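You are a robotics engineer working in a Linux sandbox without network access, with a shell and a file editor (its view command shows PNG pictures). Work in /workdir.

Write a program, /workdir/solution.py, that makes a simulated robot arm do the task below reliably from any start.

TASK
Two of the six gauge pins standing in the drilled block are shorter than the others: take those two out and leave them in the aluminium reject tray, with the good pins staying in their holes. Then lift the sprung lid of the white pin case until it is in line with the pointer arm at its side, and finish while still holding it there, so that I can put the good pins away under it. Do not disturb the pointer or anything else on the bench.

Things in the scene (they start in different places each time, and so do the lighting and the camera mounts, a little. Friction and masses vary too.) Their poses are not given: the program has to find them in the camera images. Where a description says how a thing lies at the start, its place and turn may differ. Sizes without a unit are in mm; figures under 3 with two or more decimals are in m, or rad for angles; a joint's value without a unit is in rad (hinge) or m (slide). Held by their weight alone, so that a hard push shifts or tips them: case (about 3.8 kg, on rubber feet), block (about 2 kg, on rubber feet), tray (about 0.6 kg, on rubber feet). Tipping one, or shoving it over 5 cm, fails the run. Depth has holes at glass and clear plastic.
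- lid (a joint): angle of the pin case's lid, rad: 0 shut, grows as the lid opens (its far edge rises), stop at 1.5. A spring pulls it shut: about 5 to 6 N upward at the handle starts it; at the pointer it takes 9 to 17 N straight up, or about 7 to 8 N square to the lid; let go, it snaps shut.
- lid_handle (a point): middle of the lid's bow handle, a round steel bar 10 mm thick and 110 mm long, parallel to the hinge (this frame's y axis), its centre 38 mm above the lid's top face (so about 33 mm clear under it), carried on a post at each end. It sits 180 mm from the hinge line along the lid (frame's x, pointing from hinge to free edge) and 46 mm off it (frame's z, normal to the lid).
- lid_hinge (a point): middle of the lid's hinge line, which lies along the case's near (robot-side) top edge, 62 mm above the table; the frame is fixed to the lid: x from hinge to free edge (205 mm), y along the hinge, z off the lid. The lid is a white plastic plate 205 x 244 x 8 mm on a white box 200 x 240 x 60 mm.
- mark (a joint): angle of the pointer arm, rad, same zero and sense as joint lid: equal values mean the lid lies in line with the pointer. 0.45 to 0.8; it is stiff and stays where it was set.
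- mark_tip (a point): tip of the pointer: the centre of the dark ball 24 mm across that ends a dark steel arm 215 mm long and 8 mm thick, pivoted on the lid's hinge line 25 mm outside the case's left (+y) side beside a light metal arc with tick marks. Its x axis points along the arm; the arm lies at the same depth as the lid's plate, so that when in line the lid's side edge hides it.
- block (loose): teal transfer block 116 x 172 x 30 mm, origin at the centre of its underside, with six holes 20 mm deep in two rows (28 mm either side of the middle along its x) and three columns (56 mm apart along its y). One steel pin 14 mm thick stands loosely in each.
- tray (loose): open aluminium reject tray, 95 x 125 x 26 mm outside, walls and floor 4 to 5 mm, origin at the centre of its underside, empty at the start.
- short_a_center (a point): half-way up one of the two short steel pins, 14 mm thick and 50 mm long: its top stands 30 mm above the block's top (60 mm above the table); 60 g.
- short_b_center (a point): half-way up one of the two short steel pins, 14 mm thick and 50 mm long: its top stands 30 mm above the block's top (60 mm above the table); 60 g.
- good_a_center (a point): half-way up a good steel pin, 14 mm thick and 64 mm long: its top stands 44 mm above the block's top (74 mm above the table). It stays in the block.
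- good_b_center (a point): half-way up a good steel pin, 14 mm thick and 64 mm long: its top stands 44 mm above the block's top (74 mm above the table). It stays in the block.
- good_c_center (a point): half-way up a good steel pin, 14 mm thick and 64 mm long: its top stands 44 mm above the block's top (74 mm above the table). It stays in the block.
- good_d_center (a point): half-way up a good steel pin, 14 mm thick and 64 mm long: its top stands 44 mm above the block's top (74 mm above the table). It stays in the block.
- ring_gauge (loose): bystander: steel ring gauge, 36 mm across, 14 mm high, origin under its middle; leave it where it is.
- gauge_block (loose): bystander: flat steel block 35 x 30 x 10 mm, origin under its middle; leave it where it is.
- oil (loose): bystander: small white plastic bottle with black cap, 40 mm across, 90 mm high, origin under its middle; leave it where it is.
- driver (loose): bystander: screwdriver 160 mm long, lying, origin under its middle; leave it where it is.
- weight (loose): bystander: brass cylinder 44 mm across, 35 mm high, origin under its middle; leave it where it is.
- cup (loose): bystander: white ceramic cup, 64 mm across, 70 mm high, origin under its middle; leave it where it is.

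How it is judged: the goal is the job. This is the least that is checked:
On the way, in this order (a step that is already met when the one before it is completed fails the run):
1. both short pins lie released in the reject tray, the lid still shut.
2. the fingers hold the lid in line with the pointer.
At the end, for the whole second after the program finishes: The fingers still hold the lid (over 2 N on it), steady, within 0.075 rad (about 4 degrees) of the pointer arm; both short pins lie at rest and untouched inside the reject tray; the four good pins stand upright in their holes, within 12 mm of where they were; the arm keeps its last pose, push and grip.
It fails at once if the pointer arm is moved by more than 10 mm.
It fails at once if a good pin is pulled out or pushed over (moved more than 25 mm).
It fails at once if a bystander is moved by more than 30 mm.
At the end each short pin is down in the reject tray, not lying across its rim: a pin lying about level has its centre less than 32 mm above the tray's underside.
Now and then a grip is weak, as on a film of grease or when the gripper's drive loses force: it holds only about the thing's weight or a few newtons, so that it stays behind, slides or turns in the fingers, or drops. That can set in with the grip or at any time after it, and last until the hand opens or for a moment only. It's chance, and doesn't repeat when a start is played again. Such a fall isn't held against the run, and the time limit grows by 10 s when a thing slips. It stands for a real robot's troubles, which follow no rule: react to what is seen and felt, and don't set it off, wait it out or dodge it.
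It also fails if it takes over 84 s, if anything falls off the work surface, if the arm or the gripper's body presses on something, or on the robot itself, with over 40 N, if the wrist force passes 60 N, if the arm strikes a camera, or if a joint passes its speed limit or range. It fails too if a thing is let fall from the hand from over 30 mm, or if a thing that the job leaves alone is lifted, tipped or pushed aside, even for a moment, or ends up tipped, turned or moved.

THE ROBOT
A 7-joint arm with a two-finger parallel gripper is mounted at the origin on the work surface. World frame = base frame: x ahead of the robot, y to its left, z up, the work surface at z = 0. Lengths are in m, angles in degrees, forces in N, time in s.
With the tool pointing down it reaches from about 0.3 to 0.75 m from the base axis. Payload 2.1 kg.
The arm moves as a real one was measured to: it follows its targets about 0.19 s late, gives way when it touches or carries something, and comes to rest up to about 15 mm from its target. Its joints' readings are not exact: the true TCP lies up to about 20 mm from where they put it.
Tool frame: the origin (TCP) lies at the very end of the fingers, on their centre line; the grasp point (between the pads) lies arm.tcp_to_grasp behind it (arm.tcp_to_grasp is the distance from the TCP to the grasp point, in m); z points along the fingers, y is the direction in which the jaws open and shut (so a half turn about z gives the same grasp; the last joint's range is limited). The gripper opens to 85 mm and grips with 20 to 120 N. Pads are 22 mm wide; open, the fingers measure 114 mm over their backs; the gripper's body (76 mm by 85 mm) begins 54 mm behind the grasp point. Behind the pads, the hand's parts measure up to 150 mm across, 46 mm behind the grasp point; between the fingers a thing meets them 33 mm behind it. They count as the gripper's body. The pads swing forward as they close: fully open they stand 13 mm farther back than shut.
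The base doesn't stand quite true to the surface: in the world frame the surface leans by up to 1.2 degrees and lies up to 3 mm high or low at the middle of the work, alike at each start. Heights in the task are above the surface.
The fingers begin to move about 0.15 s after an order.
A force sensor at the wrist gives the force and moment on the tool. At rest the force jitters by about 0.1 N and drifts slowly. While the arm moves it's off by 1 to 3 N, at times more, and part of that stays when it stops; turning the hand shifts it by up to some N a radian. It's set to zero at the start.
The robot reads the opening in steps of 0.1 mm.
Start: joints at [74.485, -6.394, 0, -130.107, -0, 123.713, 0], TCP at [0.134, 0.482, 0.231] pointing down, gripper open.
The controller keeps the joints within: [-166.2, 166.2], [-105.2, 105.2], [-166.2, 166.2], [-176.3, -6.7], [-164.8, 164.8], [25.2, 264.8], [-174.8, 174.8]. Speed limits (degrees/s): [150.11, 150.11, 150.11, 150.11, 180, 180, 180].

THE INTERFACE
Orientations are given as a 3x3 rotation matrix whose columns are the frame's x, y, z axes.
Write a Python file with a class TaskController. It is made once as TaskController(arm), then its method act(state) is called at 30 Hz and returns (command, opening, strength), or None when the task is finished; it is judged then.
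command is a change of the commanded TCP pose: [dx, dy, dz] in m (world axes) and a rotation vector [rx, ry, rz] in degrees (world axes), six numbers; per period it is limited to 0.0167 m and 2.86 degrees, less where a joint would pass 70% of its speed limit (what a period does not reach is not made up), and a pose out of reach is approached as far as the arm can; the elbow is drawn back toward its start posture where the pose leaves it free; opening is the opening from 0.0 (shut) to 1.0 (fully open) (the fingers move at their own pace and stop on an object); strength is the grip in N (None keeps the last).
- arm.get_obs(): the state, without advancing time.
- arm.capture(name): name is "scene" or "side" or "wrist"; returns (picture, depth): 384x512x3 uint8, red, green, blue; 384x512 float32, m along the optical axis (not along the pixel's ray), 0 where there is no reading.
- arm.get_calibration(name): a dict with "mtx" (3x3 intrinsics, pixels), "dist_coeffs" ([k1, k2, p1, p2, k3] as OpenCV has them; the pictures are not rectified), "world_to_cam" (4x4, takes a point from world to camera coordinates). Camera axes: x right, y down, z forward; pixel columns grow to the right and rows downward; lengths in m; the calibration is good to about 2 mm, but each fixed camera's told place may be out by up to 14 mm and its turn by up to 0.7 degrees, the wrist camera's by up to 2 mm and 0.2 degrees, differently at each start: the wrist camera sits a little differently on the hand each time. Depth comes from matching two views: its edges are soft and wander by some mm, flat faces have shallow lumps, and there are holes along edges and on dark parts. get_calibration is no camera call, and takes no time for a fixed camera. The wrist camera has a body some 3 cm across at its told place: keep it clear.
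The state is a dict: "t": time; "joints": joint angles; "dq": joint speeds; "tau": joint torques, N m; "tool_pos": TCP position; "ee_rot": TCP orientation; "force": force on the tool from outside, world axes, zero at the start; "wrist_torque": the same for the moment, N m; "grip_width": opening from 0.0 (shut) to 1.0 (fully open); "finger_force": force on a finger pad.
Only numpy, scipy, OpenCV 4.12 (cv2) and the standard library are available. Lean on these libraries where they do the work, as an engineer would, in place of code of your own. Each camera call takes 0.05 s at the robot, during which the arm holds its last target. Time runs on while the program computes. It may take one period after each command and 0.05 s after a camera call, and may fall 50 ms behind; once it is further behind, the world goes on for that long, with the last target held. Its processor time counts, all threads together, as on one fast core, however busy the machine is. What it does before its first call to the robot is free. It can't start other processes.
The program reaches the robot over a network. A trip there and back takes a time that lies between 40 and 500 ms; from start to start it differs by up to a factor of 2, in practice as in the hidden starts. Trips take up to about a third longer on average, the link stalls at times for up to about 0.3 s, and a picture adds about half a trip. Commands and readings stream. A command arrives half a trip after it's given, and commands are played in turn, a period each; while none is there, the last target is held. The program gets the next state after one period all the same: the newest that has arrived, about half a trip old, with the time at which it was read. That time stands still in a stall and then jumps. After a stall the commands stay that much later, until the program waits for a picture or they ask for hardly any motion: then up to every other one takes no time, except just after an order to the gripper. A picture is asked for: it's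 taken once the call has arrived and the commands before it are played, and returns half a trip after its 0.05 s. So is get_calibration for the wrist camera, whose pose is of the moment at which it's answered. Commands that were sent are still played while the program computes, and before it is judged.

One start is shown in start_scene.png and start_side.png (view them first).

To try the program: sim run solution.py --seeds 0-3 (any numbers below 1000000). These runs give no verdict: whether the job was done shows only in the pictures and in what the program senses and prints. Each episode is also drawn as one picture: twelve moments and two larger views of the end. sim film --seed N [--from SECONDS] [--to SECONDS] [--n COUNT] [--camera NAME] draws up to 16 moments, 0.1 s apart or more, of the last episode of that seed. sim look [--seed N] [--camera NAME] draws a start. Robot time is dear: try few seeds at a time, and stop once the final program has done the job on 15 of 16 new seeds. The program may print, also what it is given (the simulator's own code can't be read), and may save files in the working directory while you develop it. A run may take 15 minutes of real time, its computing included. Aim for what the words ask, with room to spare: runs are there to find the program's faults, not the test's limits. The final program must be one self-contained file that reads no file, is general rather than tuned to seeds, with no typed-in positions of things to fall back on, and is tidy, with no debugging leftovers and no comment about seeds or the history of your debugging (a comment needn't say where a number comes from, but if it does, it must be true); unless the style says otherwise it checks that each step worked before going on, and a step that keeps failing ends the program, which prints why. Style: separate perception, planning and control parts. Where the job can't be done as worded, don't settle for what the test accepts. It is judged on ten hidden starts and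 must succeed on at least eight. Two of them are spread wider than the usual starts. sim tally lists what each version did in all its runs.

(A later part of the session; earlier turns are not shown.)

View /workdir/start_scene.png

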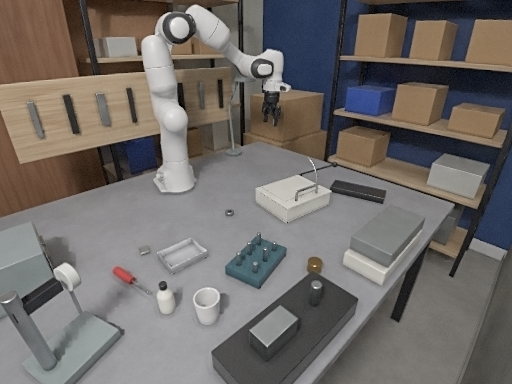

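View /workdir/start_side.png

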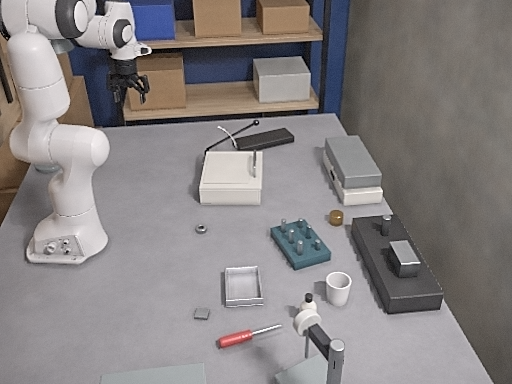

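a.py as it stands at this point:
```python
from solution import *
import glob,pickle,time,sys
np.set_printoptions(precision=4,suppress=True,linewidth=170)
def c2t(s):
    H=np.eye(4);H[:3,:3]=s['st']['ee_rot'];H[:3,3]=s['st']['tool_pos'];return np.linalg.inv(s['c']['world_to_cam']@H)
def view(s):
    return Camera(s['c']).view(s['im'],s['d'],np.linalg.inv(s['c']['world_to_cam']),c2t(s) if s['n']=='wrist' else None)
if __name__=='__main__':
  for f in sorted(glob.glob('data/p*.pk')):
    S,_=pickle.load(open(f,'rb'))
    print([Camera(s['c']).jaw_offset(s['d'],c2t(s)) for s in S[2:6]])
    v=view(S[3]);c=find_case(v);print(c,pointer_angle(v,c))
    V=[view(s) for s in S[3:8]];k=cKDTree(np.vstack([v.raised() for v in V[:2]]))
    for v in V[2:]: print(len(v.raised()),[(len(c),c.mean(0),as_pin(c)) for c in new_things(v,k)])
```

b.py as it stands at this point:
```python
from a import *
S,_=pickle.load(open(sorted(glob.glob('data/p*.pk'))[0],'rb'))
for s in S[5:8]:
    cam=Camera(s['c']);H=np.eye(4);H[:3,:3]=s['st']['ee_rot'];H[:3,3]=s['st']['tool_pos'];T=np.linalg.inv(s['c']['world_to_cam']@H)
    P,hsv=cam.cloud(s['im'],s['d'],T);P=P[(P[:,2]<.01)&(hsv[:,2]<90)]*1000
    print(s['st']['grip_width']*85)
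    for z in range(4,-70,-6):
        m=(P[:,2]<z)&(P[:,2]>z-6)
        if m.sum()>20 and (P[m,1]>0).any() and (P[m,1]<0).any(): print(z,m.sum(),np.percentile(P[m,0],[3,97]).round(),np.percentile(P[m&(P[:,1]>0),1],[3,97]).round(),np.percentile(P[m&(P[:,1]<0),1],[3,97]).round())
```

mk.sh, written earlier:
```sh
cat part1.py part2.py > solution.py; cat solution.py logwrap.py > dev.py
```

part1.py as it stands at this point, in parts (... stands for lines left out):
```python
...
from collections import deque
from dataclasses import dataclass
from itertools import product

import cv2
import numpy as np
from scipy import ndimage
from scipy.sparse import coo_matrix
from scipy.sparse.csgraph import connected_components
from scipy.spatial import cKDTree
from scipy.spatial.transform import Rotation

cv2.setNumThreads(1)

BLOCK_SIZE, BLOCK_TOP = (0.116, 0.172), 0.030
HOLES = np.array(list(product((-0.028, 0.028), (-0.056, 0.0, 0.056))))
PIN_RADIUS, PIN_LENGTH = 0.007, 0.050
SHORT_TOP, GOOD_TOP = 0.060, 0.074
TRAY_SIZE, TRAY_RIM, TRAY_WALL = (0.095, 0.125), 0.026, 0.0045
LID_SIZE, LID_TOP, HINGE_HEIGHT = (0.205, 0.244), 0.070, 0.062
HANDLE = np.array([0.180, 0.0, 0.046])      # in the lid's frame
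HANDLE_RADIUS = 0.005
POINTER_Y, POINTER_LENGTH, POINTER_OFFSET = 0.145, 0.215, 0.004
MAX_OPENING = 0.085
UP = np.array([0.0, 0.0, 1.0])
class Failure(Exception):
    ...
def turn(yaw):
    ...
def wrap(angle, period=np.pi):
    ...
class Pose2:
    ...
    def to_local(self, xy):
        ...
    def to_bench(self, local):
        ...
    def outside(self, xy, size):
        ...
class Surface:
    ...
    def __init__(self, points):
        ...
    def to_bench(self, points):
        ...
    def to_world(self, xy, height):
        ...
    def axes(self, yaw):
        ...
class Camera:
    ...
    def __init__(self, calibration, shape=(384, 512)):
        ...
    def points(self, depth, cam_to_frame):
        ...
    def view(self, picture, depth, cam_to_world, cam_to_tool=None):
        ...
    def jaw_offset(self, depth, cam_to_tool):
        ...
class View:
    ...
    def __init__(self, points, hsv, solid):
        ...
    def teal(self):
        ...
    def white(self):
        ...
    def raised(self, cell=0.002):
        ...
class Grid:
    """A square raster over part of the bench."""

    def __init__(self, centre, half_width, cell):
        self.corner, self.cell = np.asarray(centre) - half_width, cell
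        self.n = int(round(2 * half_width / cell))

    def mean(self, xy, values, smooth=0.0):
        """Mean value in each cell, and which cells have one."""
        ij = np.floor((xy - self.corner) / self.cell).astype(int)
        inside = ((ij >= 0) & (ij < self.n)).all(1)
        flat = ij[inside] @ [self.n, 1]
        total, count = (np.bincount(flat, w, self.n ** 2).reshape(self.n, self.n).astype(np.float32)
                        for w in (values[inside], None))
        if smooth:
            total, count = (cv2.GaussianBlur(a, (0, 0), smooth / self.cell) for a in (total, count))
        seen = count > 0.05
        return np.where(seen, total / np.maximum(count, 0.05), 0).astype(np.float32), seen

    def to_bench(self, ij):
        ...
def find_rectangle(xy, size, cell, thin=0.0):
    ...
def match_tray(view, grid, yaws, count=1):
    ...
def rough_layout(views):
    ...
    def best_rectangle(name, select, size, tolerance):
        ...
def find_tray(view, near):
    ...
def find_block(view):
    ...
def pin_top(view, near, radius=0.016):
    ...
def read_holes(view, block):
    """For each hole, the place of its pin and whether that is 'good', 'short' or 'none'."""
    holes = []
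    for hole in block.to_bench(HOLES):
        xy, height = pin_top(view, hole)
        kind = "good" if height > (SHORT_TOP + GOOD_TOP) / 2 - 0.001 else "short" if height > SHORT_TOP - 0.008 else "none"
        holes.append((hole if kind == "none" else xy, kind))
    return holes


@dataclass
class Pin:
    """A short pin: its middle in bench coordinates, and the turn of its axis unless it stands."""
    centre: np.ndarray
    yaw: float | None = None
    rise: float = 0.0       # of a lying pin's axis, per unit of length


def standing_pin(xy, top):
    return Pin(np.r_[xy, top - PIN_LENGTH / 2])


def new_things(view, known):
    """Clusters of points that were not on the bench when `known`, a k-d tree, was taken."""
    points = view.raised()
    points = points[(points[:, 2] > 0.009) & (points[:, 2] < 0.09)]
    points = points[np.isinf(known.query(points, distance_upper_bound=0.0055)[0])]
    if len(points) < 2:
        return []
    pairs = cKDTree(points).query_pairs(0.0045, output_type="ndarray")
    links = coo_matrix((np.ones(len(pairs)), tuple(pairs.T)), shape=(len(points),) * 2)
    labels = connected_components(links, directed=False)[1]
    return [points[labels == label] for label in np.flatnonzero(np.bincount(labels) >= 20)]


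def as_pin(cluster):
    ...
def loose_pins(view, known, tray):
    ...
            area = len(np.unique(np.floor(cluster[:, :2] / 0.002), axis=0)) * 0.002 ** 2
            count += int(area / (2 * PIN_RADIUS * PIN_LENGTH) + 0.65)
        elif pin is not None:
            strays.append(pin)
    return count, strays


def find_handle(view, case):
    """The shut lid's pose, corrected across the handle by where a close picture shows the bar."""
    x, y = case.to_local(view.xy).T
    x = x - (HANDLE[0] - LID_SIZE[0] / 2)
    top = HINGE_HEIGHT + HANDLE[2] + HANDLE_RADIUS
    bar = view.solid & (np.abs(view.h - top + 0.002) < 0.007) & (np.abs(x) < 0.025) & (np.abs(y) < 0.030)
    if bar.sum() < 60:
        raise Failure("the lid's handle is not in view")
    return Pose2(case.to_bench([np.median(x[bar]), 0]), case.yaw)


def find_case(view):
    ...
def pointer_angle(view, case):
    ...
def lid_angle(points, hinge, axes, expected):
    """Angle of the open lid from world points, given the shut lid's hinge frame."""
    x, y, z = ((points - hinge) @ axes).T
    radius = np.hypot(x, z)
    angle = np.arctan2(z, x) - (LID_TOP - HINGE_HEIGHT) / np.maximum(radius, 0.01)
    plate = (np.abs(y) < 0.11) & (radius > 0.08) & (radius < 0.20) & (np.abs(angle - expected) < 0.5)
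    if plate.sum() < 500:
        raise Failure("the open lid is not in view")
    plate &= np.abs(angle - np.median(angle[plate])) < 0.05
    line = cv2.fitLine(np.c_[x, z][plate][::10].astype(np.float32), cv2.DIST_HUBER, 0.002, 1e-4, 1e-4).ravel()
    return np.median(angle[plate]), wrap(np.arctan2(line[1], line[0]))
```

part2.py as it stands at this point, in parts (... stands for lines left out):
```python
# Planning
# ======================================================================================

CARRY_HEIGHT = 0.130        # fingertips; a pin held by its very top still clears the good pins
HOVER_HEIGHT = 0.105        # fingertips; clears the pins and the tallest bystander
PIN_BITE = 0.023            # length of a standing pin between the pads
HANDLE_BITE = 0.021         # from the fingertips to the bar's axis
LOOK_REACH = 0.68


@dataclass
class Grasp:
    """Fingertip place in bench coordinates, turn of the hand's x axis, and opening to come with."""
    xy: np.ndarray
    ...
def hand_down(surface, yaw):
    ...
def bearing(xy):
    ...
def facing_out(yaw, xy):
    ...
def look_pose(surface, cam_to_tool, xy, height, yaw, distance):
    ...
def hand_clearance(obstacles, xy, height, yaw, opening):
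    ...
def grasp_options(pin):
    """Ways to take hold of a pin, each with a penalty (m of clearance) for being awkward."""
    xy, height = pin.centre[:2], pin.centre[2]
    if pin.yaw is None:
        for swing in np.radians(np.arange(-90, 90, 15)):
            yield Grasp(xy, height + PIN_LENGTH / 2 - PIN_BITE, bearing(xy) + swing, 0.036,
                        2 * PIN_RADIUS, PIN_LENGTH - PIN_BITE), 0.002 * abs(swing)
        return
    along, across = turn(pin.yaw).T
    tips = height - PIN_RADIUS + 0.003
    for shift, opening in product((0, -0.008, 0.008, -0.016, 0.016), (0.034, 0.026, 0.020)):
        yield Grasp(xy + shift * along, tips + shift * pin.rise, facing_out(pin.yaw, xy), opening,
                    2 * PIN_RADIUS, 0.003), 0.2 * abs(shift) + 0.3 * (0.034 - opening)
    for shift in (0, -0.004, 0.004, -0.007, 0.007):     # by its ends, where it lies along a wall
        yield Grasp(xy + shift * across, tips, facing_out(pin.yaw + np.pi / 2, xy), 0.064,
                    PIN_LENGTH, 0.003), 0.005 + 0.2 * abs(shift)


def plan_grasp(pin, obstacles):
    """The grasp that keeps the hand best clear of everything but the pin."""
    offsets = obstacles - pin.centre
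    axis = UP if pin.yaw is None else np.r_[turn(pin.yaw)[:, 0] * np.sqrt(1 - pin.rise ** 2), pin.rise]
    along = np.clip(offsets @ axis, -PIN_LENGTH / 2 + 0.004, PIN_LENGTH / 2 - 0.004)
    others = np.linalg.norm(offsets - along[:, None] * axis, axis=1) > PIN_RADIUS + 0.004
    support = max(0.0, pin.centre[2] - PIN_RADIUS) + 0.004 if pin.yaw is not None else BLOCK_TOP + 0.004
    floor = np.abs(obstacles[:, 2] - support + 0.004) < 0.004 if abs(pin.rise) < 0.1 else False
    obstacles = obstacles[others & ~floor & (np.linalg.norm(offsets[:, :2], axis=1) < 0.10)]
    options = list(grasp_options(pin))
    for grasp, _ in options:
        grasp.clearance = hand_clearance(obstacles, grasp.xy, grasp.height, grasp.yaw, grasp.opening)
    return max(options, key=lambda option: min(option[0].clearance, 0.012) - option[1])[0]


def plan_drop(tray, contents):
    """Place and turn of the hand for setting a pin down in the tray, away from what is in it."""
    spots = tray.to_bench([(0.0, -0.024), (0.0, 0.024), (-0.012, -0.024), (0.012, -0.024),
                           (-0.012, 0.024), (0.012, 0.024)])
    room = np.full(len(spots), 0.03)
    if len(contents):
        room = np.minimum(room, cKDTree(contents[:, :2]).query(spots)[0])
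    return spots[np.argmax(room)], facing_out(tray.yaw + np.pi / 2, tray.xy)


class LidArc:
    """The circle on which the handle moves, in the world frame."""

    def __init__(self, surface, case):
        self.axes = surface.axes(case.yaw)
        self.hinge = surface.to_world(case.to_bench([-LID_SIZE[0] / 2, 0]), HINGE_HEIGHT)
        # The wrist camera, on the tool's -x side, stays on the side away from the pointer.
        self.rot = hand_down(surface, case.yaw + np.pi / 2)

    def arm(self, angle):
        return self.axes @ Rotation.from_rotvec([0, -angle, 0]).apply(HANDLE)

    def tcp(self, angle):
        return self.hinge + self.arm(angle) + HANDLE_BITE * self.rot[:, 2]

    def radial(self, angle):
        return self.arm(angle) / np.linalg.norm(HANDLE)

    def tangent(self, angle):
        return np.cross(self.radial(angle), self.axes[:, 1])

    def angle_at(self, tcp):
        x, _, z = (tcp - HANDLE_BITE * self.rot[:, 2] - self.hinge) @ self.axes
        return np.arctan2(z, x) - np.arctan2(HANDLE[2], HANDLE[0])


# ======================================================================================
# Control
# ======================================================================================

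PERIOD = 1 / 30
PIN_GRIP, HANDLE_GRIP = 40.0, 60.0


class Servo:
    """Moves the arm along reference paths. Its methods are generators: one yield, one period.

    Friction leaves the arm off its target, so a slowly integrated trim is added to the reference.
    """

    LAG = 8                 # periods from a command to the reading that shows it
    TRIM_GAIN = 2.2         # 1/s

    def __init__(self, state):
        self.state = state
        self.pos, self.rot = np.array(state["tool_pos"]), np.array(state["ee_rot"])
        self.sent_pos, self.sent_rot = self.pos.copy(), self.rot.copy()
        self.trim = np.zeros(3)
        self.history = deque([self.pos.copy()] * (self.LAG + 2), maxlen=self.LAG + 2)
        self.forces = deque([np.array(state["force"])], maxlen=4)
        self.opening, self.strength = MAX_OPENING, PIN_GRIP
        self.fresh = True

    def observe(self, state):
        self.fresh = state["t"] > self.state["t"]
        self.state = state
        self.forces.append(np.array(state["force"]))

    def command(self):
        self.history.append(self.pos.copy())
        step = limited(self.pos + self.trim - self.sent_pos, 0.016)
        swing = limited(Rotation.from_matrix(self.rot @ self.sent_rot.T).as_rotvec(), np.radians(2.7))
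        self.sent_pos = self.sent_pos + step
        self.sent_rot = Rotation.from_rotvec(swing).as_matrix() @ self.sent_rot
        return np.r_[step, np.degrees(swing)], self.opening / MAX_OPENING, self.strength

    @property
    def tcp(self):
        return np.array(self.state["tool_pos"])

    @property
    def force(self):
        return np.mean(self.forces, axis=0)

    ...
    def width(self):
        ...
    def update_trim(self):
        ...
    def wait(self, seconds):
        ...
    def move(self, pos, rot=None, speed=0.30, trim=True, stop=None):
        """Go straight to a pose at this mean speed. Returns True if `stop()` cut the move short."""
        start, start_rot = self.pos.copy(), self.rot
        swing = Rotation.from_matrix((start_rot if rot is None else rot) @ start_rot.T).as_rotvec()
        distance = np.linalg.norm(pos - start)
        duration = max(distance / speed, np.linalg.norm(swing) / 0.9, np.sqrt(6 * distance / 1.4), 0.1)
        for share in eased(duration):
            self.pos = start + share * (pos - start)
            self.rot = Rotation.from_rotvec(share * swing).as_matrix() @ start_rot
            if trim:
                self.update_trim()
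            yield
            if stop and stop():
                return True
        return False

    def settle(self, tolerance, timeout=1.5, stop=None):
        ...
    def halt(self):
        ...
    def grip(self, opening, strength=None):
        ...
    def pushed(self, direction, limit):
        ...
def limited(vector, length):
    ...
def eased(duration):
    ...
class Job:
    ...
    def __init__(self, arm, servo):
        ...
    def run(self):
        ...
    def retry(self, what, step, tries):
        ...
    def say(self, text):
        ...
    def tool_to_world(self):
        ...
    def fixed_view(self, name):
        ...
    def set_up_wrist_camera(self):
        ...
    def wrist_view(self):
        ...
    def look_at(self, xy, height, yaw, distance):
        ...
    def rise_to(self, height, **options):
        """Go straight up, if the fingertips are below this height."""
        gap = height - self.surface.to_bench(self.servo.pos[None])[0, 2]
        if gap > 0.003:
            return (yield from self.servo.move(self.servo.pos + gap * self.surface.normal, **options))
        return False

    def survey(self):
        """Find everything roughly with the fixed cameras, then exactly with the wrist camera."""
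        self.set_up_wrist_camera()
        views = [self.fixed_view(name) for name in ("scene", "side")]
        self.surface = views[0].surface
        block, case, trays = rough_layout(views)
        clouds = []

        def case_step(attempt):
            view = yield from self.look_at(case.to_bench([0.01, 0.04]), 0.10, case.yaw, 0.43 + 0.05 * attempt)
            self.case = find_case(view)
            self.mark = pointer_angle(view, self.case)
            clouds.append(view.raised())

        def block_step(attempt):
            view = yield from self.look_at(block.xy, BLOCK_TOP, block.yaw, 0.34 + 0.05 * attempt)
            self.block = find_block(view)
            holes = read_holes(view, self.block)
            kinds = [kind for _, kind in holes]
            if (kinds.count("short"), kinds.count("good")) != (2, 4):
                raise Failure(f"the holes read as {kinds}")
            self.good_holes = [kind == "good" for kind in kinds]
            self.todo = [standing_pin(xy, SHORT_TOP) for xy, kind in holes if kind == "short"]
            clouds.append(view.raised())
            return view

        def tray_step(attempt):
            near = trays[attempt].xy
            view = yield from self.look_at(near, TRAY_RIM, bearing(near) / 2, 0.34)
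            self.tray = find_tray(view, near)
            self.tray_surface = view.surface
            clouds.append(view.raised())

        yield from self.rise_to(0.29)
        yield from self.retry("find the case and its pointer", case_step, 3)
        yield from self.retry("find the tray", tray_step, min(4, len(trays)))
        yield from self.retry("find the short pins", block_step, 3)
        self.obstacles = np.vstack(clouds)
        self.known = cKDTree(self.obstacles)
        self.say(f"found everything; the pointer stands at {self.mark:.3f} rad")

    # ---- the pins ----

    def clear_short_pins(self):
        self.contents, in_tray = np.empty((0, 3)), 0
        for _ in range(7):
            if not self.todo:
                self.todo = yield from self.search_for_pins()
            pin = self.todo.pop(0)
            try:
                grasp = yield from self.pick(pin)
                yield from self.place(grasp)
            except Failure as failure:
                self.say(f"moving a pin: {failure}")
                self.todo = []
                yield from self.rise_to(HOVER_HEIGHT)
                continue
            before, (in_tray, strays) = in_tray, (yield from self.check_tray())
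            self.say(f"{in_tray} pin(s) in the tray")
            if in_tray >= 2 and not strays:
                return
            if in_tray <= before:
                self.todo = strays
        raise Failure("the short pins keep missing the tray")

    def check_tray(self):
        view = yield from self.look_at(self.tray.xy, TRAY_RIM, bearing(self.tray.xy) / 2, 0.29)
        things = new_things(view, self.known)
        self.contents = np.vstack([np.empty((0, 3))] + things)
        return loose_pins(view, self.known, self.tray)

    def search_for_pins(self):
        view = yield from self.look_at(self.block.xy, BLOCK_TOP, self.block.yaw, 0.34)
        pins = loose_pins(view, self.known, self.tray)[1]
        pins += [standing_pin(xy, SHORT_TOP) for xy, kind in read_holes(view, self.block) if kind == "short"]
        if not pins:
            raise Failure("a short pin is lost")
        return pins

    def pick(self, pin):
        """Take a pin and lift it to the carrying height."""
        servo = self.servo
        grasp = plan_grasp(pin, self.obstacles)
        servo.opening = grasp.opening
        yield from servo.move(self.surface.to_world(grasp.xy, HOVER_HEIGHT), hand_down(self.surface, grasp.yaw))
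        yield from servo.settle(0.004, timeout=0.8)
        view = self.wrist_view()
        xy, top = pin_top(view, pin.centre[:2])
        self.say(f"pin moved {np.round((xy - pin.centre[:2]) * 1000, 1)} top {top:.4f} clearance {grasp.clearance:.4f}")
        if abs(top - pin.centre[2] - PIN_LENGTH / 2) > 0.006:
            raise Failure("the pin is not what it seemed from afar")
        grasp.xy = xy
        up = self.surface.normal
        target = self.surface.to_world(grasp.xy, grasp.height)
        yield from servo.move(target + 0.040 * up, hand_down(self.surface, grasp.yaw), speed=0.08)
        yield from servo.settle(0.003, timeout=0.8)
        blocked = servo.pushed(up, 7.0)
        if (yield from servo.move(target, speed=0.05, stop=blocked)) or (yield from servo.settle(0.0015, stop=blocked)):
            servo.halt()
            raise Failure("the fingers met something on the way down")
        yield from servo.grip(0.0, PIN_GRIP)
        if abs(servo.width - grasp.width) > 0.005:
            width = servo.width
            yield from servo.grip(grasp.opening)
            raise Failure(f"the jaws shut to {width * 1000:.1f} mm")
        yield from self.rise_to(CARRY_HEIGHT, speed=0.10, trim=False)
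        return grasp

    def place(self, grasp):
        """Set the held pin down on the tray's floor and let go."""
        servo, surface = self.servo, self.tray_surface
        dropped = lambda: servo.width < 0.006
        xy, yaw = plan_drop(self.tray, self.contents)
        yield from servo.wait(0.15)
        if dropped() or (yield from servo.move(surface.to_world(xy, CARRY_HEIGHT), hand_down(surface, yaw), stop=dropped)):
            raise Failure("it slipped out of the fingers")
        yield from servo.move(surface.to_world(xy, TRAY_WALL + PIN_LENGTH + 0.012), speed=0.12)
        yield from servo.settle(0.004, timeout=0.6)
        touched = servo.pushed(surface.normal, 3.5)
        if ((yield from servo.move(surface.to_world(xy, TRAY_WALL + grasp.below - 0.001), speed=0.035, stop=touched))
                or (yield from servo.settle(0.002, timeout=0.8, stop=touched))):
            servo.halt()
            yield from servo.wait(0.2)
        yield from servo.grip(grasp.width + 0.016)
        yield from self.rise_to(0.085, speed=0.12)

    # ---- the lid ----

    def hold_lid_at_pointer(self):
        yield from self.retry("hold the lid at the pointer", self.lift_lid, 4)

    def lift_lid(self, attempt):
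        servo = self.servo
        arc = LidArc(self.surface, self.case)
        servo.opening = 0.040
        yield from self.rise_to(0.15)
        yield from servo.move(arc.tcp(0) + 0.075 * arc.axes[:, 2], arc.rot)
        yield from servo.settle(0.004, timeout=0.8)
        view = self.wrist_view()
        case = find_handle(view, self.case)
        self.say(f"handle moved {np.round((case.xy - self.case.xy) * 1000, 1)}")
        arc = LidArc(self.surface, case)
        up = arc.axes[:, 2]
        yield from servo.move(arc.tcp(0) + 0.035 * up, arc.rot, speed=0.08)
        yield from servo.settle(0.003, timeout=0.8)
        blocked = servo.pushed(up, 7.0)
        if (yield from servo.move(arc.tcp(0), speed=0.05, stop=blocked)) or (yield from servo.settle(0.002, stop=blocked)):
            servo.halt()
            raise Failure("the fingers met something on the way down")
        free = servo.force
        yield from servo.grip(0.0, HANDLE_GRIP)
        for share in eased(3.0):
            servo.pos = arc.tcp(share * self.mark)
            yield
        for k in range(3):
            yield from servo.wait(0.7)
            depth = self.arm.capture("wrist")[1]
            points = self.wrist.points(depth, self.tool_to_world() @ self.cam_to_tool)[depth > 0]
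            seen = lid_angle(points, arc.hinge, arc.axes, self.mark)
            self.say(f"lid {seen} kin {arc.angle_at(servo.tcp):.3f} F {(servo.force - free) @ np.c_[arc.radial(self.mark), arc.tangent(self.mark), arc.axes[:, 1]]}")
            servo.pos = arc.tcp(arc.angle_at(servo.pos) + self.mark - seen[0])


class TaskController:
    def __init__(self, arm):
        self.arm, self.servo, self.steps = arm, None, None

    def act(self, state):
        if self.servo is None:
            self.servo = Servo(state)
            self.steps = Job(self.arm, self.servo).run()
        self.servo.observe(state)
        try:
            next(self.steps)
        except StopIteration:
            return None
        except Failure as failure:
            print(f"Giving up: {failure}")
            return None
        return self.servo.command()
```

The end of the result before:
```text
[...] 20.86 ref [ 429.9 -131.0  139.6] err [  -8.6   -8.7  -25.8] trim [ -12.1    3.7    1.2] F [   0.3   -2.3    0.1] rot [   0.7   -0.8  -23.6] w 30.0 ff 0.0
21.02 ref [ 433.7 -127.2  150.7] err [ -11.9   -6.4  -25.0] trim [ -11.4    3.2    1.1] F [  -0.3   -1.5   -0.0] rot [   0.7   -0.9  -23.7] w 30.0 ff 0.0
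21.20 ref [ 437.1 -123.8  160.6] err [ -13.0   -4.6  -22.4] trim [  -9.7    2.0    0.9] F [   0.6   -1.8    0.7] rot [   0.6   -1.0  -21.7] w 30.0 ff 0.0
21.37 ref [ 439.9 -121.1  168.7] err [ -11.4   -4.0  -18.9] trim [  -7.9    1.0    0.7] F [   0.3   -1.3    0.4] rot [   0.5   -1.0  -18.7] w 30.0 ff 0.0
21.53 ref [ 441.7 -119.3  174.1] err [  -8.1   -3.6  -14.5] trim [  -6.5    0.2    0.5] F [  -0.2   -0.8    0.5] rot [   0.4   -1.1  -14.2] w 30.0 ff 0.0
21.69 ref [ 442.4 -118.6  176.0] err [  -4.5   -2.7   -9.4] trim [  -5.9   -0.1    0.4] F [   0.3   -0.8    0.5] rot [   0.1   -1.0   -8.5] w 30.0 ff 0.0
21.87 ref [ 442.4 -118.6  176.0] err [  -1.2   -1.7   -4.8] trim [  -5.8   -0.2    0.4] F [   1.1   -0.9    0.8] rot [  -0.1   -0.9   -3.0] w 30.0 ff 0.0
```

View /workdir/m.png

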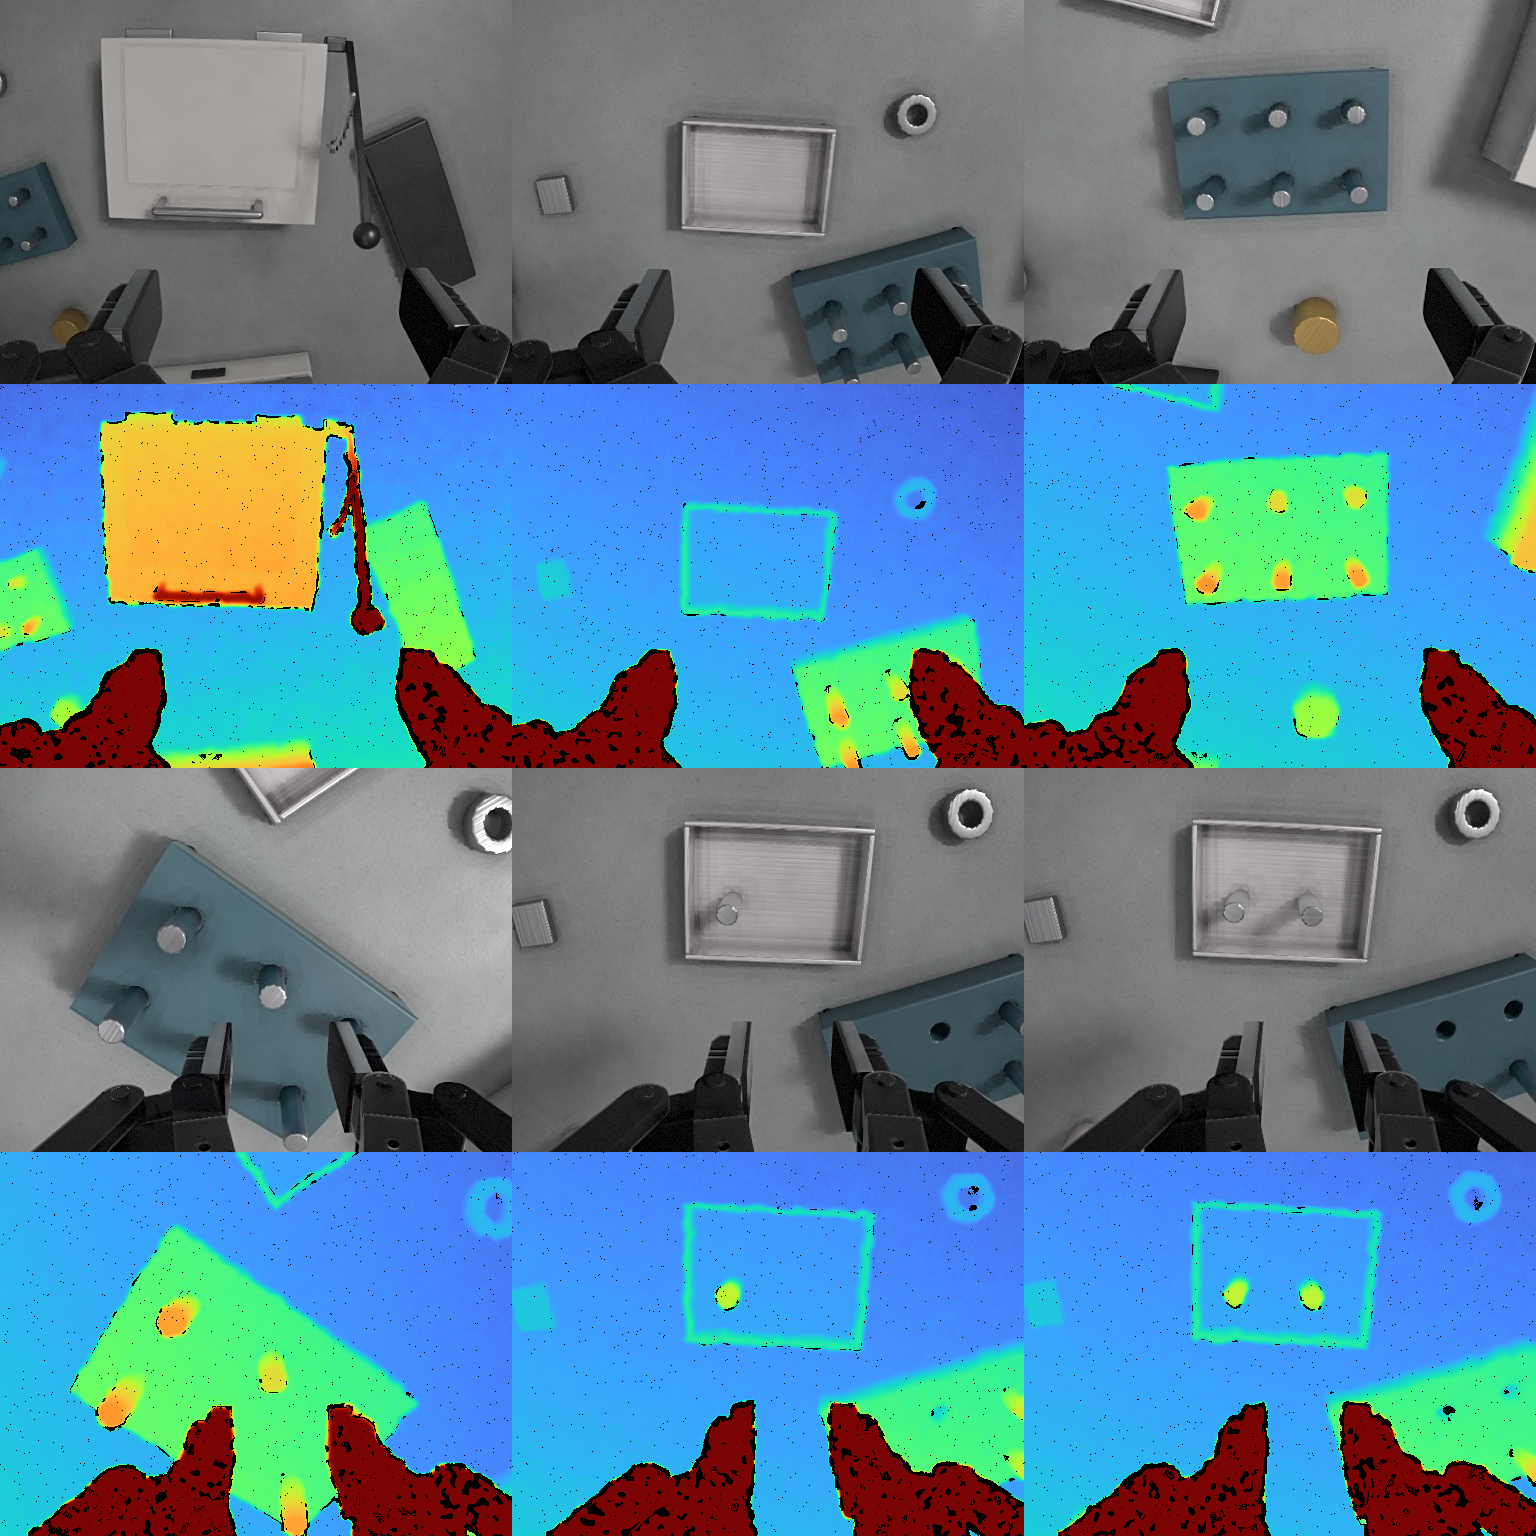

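```bash
cd /workdir; python3 - <<'E'
s=open('part1.py').read()
a=s.index("def new_things("); b=s.index("def find_handle(view")
s=s[:a]+'''class BenchMap:
    """Heights of all that stays put, from the survey. What stands above them is a short pin."""

    def __init__(self, surveys, block, short_pins):
        """`surveys` are (view, place looked at); each cell takes the view that looked nearest to it."""
        self.grid = Grid(block.xy, 0.6, 0.002)
        cells = self.grid.to_bench(np.indices((self.grid.n,) * 2).transpose(1, 2, 0))
        self.heights = np.zeros((self.grid.n,) * 2, np.float32)
        nearest = np.full(self.heights.shape, np.inf)
        for view, place in surveys:
            tops = np.full(self.heights.shape, -1.0, np.float32)
            np.maximum.at(tops, self.grid.index(view.xy[view.solid]), view.h[view.solid].astype(np.float32))
            distance = np.where(tops > -1, np.linalg.norm(cells - place, axis=2), np.inf)
            self.heights = np.where(distance < nearest, tops, self.heights)
            nearest = np.minimum(nearest, distance)
        filled = cv2.morphologyEx(self.heights, cv2.MORPH_CLOSE, np.ones((9, 9), np.uint8))
        self.heights = np.where(np.isfinite(nearest), self.heights, filled)
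        for pin in short_pins:
            self.heights[np.linalg.norm(cells - pin.centre[:2], axis=2) < 0.015] = BLOCK_TOP
        self.padded = cv2.dilate(self.heights, np.ones((3, 3), np.uint8))
        self.points = np.c_[cells[self.heights > 0.005], self.heights[self.heights > 0.005]]

    def shift_of(self, view):
        """What to add to a view's places to get the map's; they differ with the arm's pose."""
        sample = view.points[view.solid][::12]
        shifts = np.array(list(product(range(-4, 5), repeat=2))) * self.grid.cell
        misfit = [np.minimum(np.abs(self.heights[self.grid.index(sample[:, :2] + shift)] - sample[:, 2]), 0.012).sum()
                  for shift in shifts]
        return shifts[np.argmin(misfit)]

    def compare(self, view):
        """Clusters of the view's points that are new, and all obstacles in the view's coordinates."""
        shift, raised = self.shift_of(view), view.raised()
        obstacles = np.vstack([raised, self.points - np.r_[shift, 0]])
        new = raised[(raised[:, 2] > self.padded[self.grid.index(raised[:, :2] + shift)] + 0.006)
                     & (raised[:, 2] < 0.09)]
        cells, mask = self.grid.index(new[:, :2]), np.zeros(self.heights.shape, np.uint8)
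        mask[cells] = 1
        mask = cv2.morphologyEx(mask, cv2.MORPH_CLOSE, np.ones((3, 3), np.uint8))
        mask = cv2.morphologyEx(mask, cv2.MORPH_OPEN, np.ones((3, 3), np.uint8))
        labels = cv2.connectedComponents(cv2.dilate(mask, np.ones((3, 3), np.uint8)))[1][cells]
        return [new[labels == k] for k in np.flatnonzero(np.bincount(labels) >= 25) if k > 0], obstacles


def as_pin(cluster):
    """The pin that a cluster of points shows, or None if its shape is not a pin's."""
    middle = cluster.mean(0)
    along = np.linalg.eigh(np.cov(cluster[:, :2].T))[1][:, 1]
    pose = Pose2(middle[:2], np.arctan2(along[1], along[0]))
    local = pose.to_local(cluster[:, :2])
    low, high = np.percentile(local, [1, 99], axis=0)
    length, width = high - low
    top = np.percentile(cluster[:, 2], 95)
    if top > PIN_LENGTH - 0.005 and length < 0.028 and width > 0.009:
        return standing_pin(cluster[cluster[:, 2] > top - 0.004, :2].mean(0), top)
    if not (0.034 < length < 0.064 and 0.006 < width < 0.022):
        return None
    # A lying pin is placed by its ridge: the highest points of each stretch between its ends.
    edges = np.linspace(low[0] + 0.008, high[0] - 0.008, 6)
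    ridge = []
    for start, end in zip(edges, edges[1:]):
        stretch = np.c_[local, cluster[:, 2]][(local[:, 0] >= start) & (local[:, 0] < end)]
        if len(stretch):
            ridge.append(stretch[stretch[:, 2] >= np.percentile(stretch[:, 2], 60)].mean(0))
    if len(ridge) < 3:
        return None
    ridge, mid = np.array(ridge), (low[0] + high[0]) / 2
    (_, slope), (side, crest) = np.polyfit(ridge[:, 0] - mid, ridge[:, 1:], 1)
    if crest < 2 * PIN_RADIUS - 0.003:
        return None
    return Pin(np.r_[pose.to_bench([mid, side]), crest - PIN_RADIUS * np.hypot(1, slope)], pose.yaw, slope)


def down_in_tray(cluster, tray):
    return np.percentile(tray.outside(cluster[:, :2], TRAY_SIZE), 95) < 0.0


def count_pins(cluster):
    """How many pins a cluster holds; pins that touch are counted by the area they cover."""
    if as_pin(cluster) is not None:
        return 1
    area = len(np.unique(np.floor(cluster[:, :2] / 0.002), axis=0)) * 0.002 ** 2
    standing = np.percentile(cluster[:, 2], 98) > PIN_LENGTH
    return int(area / (2 * PIN_RADIUS * PIN_LENGTH) + (1.3 if standing else 0.6))


def stray_pins(clusters, tray):
    """The pins among the clusters that are not down in the tray."""
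    pins = [as_pin(cluster) for cluster in clusters if not down_in_tray(cluster, tray)]
    return [pin for pin in pins if pin is not None]


'''+s[b:]
s=s.replace("from scipy.sparse import coo_matrix\nfrom scipy.sparse.csgraph import connected_components\n","")
s=s.replace("    rise: float = 0.0       # of a lying pin's axis, per unit of length","    slope: float = 0.0      # of a lying pin's axis")
s=s.replace('''    def mean(self, xy, values''','''    def index(self, xy):
        """The cells of these places; places outside the grid get a cell at its border."""
        return tuple(np.clip(np.floor((xy - self.corner) / self.cell).astype(int), 0, self.n - 1).T)

    def mean(self, xy, values''')
a=s.index("    plate &= np.abs(angle - np.median")
s=s[:a]+'''    angle = angle[plate]
    return np.median(angle[np.abs(angle - np.median(angle)) < 0.05])

'''
open('part1.py','w').write(s)

s=open('part2.py').read()
s=s.replace("shift * pin.rise","shift * pin.slope")
a=s.index("def plan_grasp("); b=s.index("class LidArc")
s=s[:a]+'''def plan_grasp(pin, obstacles, hand_yaw):
    """The grasp that keeps the hand clear of everything but the pin, with little turning."""
    offsets = obstacles - pin.centre
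    axis = UP if pin.yaw is None else np.r_[turn(pin.yaw)[:, 0], pin.slope] / np.hypot(1, pin.slope)
    along = np.clip(offsets @ axis, -PIN_LENGTH / 2 + 0.003, PIN_LENGTH / 2 - 0.003)
    keep = np.linalg.norm(offsets - along[:, None] * axis, axis=1) > PIN_RADIUS + 0.005
    keep &= np.linalg.norm(offsets[:, :2], axis=1) < 0.10
    keep &= offsets[:, 2] > (-0.002 if pin.yaw is not None else 0.0)      # not what it rests on
    best, best_score = None, -np.inf
    for grasp, penalty in grasp_options(pin):
        grasp.clearance = hand_clearance(obstacles[keep], grasp.xy, grasp.height, grasp.yaw, grasp.opening)
        score = min(grasp.clearance, 0.012) - penalty - 0.001 * abs(grasp.yaw - hand_yaw)
        if score > best_score:
            best, best_score = grasp, score
    return best


def plan_drop(tray, contents, grasp):
    """Place and turn of the hand for setting a pin down in the tray, away from what is in it."""
    spots = tray.to_bench([(x, y) for x in (0.0, -0.010, 0.010) for y in (-0.024, 0.024)])
    room = np.full(len(spots), 0.035)
    if len(contents):
        room = np.minimum(room, cKDTree(contents[:, :2]).query(spots)[0])
    spot = spots[np.argmax(room - 0.01 * np.linalg.norm(spots - grasp.xy, axis=1) - 0.002 * (np.arange(6) > 1))]
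    if grasp.below > TRAY_RIM - TRAY_WALL:      # the fingers stay above the rim
        return spot, grasp.yaw
    return spot, facing_out(tray.yaw + np.pi / 2, tray.xy)


def search_places(centre, tall):
    """Places around `centre` from which to look for a fallen pin, clear of tall things."""
    places = centre + np.array([(0, -0.2), (-0.2, 0), (0.18, 0), (0, 0.2), (-0.18, -0.25), (-0.18, 0.25), (0.18, -0.25)])
    reach = np.linalg.norm(places, axis=1)
    places = places * (np.clip(reach, 0.3, 0.8) / reach)[:, None]
    return [place for place in places if np.sum(np.linalg.norm(tall - place, axis=1) < 0.16) < 10]


'''+s[b:]
s=s.replace("""2 * PIN_RADIUS, PIN_LENGTH - PIN_BITE), 0.002 * abs(swing)""","""2 * PIN_RADIUS, PIN_LENGTH - PIN_BITE), 0.002 * abs(swing)""")
s=s.replace("    LAG = 8 ","    LAG = 9 ")
s=s.replace("np.linalg.norm(swing) / 0.9","np.linalg.norm(swing) / 1.0")
s=s.replace('''    @property
    def force(self):''','''    @property
    def yaw(self):
        return bearing(self.rot[:2, 0])

    @property
    def force(self):''')
a=s.index("    def survey(self)"); b=s.index("class TaskController")
s=s[:a]+'''    def survey(self):
        """Find everything roughly with the fixed cameras, then exactly with the wrist camera."""
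        self.set_up_wrist_camera()
        views = [self.fixed_view(name) for name in ("scene", "side")]
        self.surface = views[0].surface
        block, case, trays = rough_layout(views)
        surveys = []

        def case_step(attempt):
            view = yield from self.look_at(case.to_bench([0.01, 0.04]), 0.10, case.yaw, 0.44 + 0.05 * attempt)
            self.case, self.case_surface = find_case(view), view.surface
            self.mark = pointer_angle(view, self.case)
            surveys.append((view, self.case.xy))

        def tray_step(attempt):
            near = trays[attempt].xy
            view = yield from self.look_at(near, TRAY_RIM, bearing(near) / 2, 0.36)
            self.tray, self.tray_surface = find_tray(view, near), view.surface
            surveys.append((view, self.tray.xy))

        def block_step(attempt):
            view = yield from self.look_at(block.xy, BLOCK_TOP, block.yaw, 0.34 + 0.04 * attempt)
            self.block = find_block(view)
            holes = read_holes(view, self.block)
            kinds = [kind for _, kind in holes]
            if (kinds.count("short"), kinds.count("good")) != (2, 4):
                raise Failure(f"the holes read as {kinds}")
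            self.short_holes = [xy for xy, kind in holes if kind == "short"]
            surveys.append((view, self.block.xy))

        yield from self.rise_to(0.29)
        yield from self.retry("find the case and its pointer", case_step, 3)
        yield from self.retry("find the tray", tray_step, min(4, len(trays)))
        yield from self.retry("find the short pins", block_step, 3)
        self.todo = [standing_pin(xy, SHORT_TOP) for xy in self.short_holes]
        self.map = BenchMap(surveys, self.block, self.todo)
        self.obstacles = self.map.compare(surveys[-1][0])[1]
        self.tall = np.vstack([v.xy[v.solid & (v.h > 0.14) & (v.h < 0.4) & (v.xy[:, 0] > 0.25)]
                               for v in views + [surveys[0][0]]])
        self.say(f"found everything; the pointer stands at {self.mark:.3f} rad")

    # ---- the pins ----

    def clear_short_pins(self):
        self.in_tray, self.contents, self.false_leads = 0, np.empty((0, 3)), []
        for _ in range(7):
            if not self.todo:
                yield from self.search_for_pins()
            if self.in_tray >= 2:
                return
            try:
                grasp = yield from self.pick(self.todo.pop(0))
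                yield from self.place(grasp)
            except Failure as failure:
                self.say(f"moving a pin: {failure}")
                yield from self.rise_to(HOVER_HEIGHT)
                self.todo = []
                continue
            self.todo += yield from self.check_tray(self.servo.yaw, 0.29)
            if self.in_tray >= 2:
                return
        raise Failure("the short pins keep missing the tray")

    def strays_in(self, view, clusters):
        """The loose pins that a view shows, apart from those in their holes and known false leads."""
        pins = [pin for pin in stray_pins(clusters, self.tray)
                if all(np.linalg.norm(pin.centre[:2] - xy) > 0.012 for xy in self.false_leads)]
        return [pin for pin in pins if pin.yaw is not None or self.block.outside(pin.centre[:2], BLOCK_SIZE) > 0
                or pin.centre[2] + PIN_LENGTH / 2 > GOOD_TOP + 0.003]

    def check_tray(self, yaw, distance):
        """Count the pins down in the tray. Returns the stray pins seen around it."""
        def step(attempt):
            view = yield from self.look_at(self.tray.xy, TRAY_RIM, yaw, distance + 0.05 * attempt)
            self.tray, self.tray_surface = find_tray(view, self.tray.xy), view.surface
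            return view

        view = yield from self.retry("see the tray", step, 3)
        clusters = self.map.compare(view)[0]
        inside = [cluster for cluster in clusters if down_in_tray(cluster, self.tray)]
        self.in_tray = sum(count_pins(cluster) for cluster in inside)
        self.contents = np.vstack([np.empty((0, 3))] + inside)
        self.say(f"{self.in_tray} pin(s) in the tray")
        return [] if self.todo else self.strays_in(view, clusters)

    def search_for_pins(self):
        """Look for short pins in the block, then at the tray, then on the bench around them."""
        view = yield from self.look_at(self.block.xy, BLOCK_TOP, self.block.yaw, 0.33)
        clusters, self.obstacles = self.map.compare(view)
        tops = [pin_top(view, xy, radius=0.011) for xy in self.short_holes]
        self.todo = self.strays_in(view, clusters) + [standing_pin(xy, SHORT_TOP) for xy, top in tops
                                                      if abs(top - SHORT_TOP) < 0.005]
        if not self.todo:
            self.todo = yield from self.check_tray(bearing(self.tray.xy) / 2, 0.36)
        for place in search_places((self.block.xy + self.tray.xy) / 2, self.tall):
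            if self.todo or self.in_tray >= 2:
                return
            view = yield from self.look_at(place, 0.0, bearing(place) / 2, 0.42)
            self.todo = self.strays_in(view, self.map.compare(view)[0])
        if not self.todo and self.in_tray < 2:
            raise Failure("a short pin is lost")

    def look_closely(self, pin):
        """Measure a pin again from just above it and plan its grasp."""
        yield from self.servo.settle(0.005, timeout=0.7)
        view = self.wrist_view()
        clusters, obstacles = self.map.compare(view)
        if pin.yaw is None:
            xy, top = pin_top(view, pin.centre[:2])
            found = [standing_pin(xy, top)] if abs(top - pin.centre[2] - PIN_LENGTH / 2) < 0.006 else []
        else:
            found = [seen for seen in stray_pins(clusters, self.tray)
                     if np.linalg.norm(seen.centre - pin.centre) < 0.03]
        if not found:
            self.false_leads.append(pin.centre[:2])
            raise Failure("from close by there is no such pin")
        grasp = plan_grasp(found[0], obstacles, self.servo.yaw)
        self.say(f"DBG {found[0]} {grasp}")
        return found[0], grasp

    def descend(self, target, rot):
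        """Bring the open fingers down to a place, unless they meet something."""
        servo, up = self.servo, -rot[:, 2]
        yield from servo.move(target + 0.040 * up, rot, speed=0.10)
        yield from servo.settle(0.003, timeout=0.8)
        blocked = servo.pushed(up, 6.0)
        if (yield from servo.move(target, speed=0.05, stop=blocked)) or (yield from servo.settle(0.0015, stop=blocked)):
            servo.halt()
            raise Failure("the fingers met something on the way down")

    def pick(self, pin):
        """Take a pin and lift it to the carrying height."""
        servo = self.servo
        grasp = plan_grasp(pin, self.obstacles, servo.yaw)
        servo.opening = 0.036 if pin.yaw is None else 0.064
        yield from servo.move(self.surface.to_world(grasp.xy, max(HOVER_HEIGHT, grasp.height + 0.06)),
                              hand_down(self.surface, grasp.yaw))
        pin, grasp = yield from self.look_closely(pin)
        if pin.yaw is not None and grasp.clearance < 0.008:
            yield from servo.move(self.surface.to_world(grasp.xy, HOVER_HEIGHT), hand_down(self.surface, grasp.yaw))
            yield from servo.move(self.surface.to_world(grasp.xy, grasp.height + 0.055), speed=0.10)
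            pin, grasp = yield from self.look_closely(pin)
        servo.opening = grasp.opening
        yield from self.descend(self.surface.to_world(grasp.xy, grasp.height), hand_down(self.surface, grasp.yaw))
        yield from servo.grip(0.0, PIN_GRIP)
        width = servo.width
        if abs(width - grasp.width) > 0.005:
            yield from servo.grip(grasp.opening)
            raise Failure(f"the jaws shut to {width * 1000:.1f} mm")
        yield from self.rise_to(CARRY_HEIGHT, speed=0.11, trim=False)
        return grasp

    def place(self, grasp):
        """Set the held pin down on the tray's floor and let go."""
        servo, surface = self.servo, self.tray_surface

        def dropped():
            return servo.width < 0.006

        xy, yaw = plan_drop(self.tray, self.contents, grasp)
        if dropped() or (yield from servo.move(surface.to_world(xy, CARRY_HEIGHT), hand_down(surface, yaw), stop=dropped)):
            raise Failure("it slipped out of the fingers")
        yield from servo.move(surface.to_world(xy, TRAY_WALL + PIN_LENGTH + 0.012), speed=0.12)
        yield from servo.settle(0.004, timeout=0.6)
        touched = servo.pushed(surface.normal, 3.5)
        if ((yield from servo.move(surface.to_world(xy, TRAY_WALL + grasp.below - 0.002), speed=0.035, stop=touched))
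                or (yield from servo.settle(0.002, timeout=0.8, stop=touched))):
            servo.halt()
            yield from servo.wait(0.2)
        yield from servo.grip(grasp.width + 0.014)
        yield from self.rise_to(0.085, speed=0.12)
        servo.opening = MAX_OPENING

    # ---- the lid ----

    def hold_lid_at_pointer(self):
        angle = yield from self.retry("hold the lid at the pointer", self.lift_lid, 5)
        self.say(f"holding the lid at {angle:.3f} rad")

    def lift_lid(self, _attempt):
        arc = yield from self.take_handle()
        try:
            return (yield from self.align_lid(arc))
        except Failure:
            if self.servo.width > 0.004:        # the bar is still between the fingers: ease it down
                yield from self.swing_lid(arc, 0.0)
                yield from self.servo.wait(0.3)
            yield from self.servo.grip(HANDLE_OPENING)
            raise

    def take_handle(self):
        """Grip the middle of the handle from above. Returns its arc."""
        servo = self.servo
        arc = LidArc(self.case_surface, self.case)
        servo.opening = HANDLE_OPENING
        yield from self.rise_to(0.16)
        yield from servo.move(arc.tcp(0) + 0.075 * arc.axes[:, 2], arc.rot)
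        yield from servo.settle(0.005, timeout=0.7)
        view = self.wrist_view()
        case = find_handle(view, self.case)
        self.say(f"DBG handle moved {np.round((case.xy - self.case.xy) * 1000, 1)} {view.surface.plane} {self.case_surface.plane}")
        arc = LidArc(view.surface, case)
        yield from self.descend(arc.tcp(0), arc.rot)
        self.free_force = servo.force
        yield from servo.grip(0.0, HANDLE_GRIP)
        width = servo.width
        if not self.holds_bar():
            yield from servo.grip(HANDLE_OPENING)
            raise Failure(f"the jaws shut to {width * 1000:.1f} mm")
        return arc

    def holds_bar(self):
        return abs(self.servo.width - 2 * HANDLE_RADIUS) < 0.005

    def swing_lid(self, arc, goal, check=None):
        """Move the reference along the arc to an angle."""
        start = arc.angle_at(self.servo.pos)
        for share in eased(0.3 + abs(goal - start) / 0.3):
            self.servo.pos = arc.tcp(start + share * (goal - start))
            yield
            if check:
                check()

    def align_lid(self, arc):
        """Raise the lid until the wrist camera shows it at the pointer's angle. Returns its angle."""
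        servo = self.servo

        def check():
            if not self.holds_bar():
                raise Failure("the handle slipped")
            if np.linalg.norm(servo.force - self.free_force) > 30:
                raise Failure("the lid resists too much")

        goal = self.mark
        for _ in range(5):
            yield from self.swing_lid(arc, goal, check)
            for _ in range(20):
                yield
                check()
            depth = self.arm.capture("wrist")[1]
            points = self.wrist.points(depth, self.tool_to_world() @ self.cam_to_tool)[depth > 0]
            angle = lid_angle(points, arc.hinge, arc.axes, self.mark)
            self.say(f"DBG lid {angle:.3f} kin {arc.angle_at(servo.tcp):.3f} F {(servo.force - self.free_force) @ np.c_[arc.radial(self.mark), arc.tangent(self.mark), arc.axes[:, 1]]}")
            yield
            check()
            if arc.angle_at(servo.tcp) - angle > 0.06:
                raise Failure("the handle has slid toward the fingertips")
            if abs(angle - self.mark) < 0.015:
                return angle
            goal += self.mark - angle
        raise Failure("the lid does not come to rest at the pointer")


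'''+s[b:]
s=s.replace("LOOK_REACH = 0.68","HANDLE_OPENING = 0.040\nLOOK_REACH = 0.68")
open('part2.py','w').write(s)
E
sh mk.sh; cat > b.py <<'E'
from a import *
for f in sys.argv[1:]:
    S,_=pickle.load(open(f,'rb'));V=[view(s) for s in S[3:-2]]
    c=find_case(V[0]);tr=find_tray(V[1],rough_layout([view(s) for s in S[1:3]])[2][0].xy);b=find_block(V[2]);P=[standing_pin(x,.06) for x,k in read_holes(V[2],b) if k=='short']
    t=time.process_time();M=BenchMap([(V[0],c.xy),(V[1],tr.xy),(V[2],b.xy)],b,P);print(f,time.process_time()-t,P,tr)
    for i,v in enumerate(V[3:]):
        t=time.process_time();C,o=M.compare(v);t=time.process_time()-t
        print(i+6,M.shift_of(v),round(t,2))
        for k in C: print('    ',len(k),k.mean(0),down_in_tray(k,tr),as_pin(k))
E
OMP_NUM_THREADS=1 python3 b.py data/r*.pk
```

```text
data/r1799221003_4249.pk 0.07312836099999998 [Pin(centre=array([ 0.5397, -0.0123,  0.035 ]), yaw=None, slope=0.0), Pin(centre=array([0.5315, 0.0429, 0.035 ]), yaw=None, slope=0.0)] Pose2(xy=array([ 0.4221, -0.1253]), yaw=np.float64(-0.20943951023931895))
6 [ 0.    -0.004] 0.05
     83 [ 0.5374 -0.0131  0.0576] False None
7 [ 0.002 -0.002] 0.04
     55 [ 0.417  -0.1537  0.0538] True None
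8 [ 0.    -0.006] 0.04
     76 [0.5287 0.0447 0.0587] False Pin(centre=array([0.5296, 0.0449, 0.0357]), yaw=None, slope=0.0)
9 [ 0.    -0.002] 0.04
     49 [ 0.4186 -0.1533  0.0539] True None
     47 [ 0.428  -0.1066  0.0537] True None
10 [-0.002 -0.002] 0.04
     1390 [ 0.8243 -0.2222  0.0376] False None
data/r1799221003_4250.pk 0.05151295099999986 [Pin(centre=array([ 0.543 , -0.1865,  0.035 ]), yaw=None, slope=0.0), Pin(centre=array([ 0.5976, -0.1912,  0.035 ]), yaw=None, slope=0.0)] Pose2(xy=array([ 0.4123, -0.1775]), yaw=np.float64(0.0))
6 [ 0.002 -0.004] 0.04
     86 [ 0.5391 -0.1794  0.0586] False Pin(centre=array([ 0.5395, -0.18  ,  0.0357]), yaw=None, slope=0.0)
7 [ 0.    -0.002] 0.04
     55 [ 0.411  -0.2064  0.0537] True None
     101 [ 0.5919 -0.189   0.048 ] False None
8 [ 0.002 -0.004] 0.04
     68 [ 0.5953 -0.1841  0.0592] False Pin(centre=array([ 0.5951, -0.1842,  0.0356]), yaw=None, slope=0.0)
9 [ 0.    -0.002] 0.04
     49 [ 0.4107 -0.2057  0.0536] True None
     39 [ 0.4101 -0.1575  0.0536] True None
10 [-0.002  0.002] 0.04
     336 [ 0.7124 -0.3574  0.0338] False None
     60 [ 0.8192 -0.2606  0.0299] False None
     34 [ 0.8198 -0.2274  0.0317] False None
     56 [ 0.8207 -0.2084  0.0324] False None
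```

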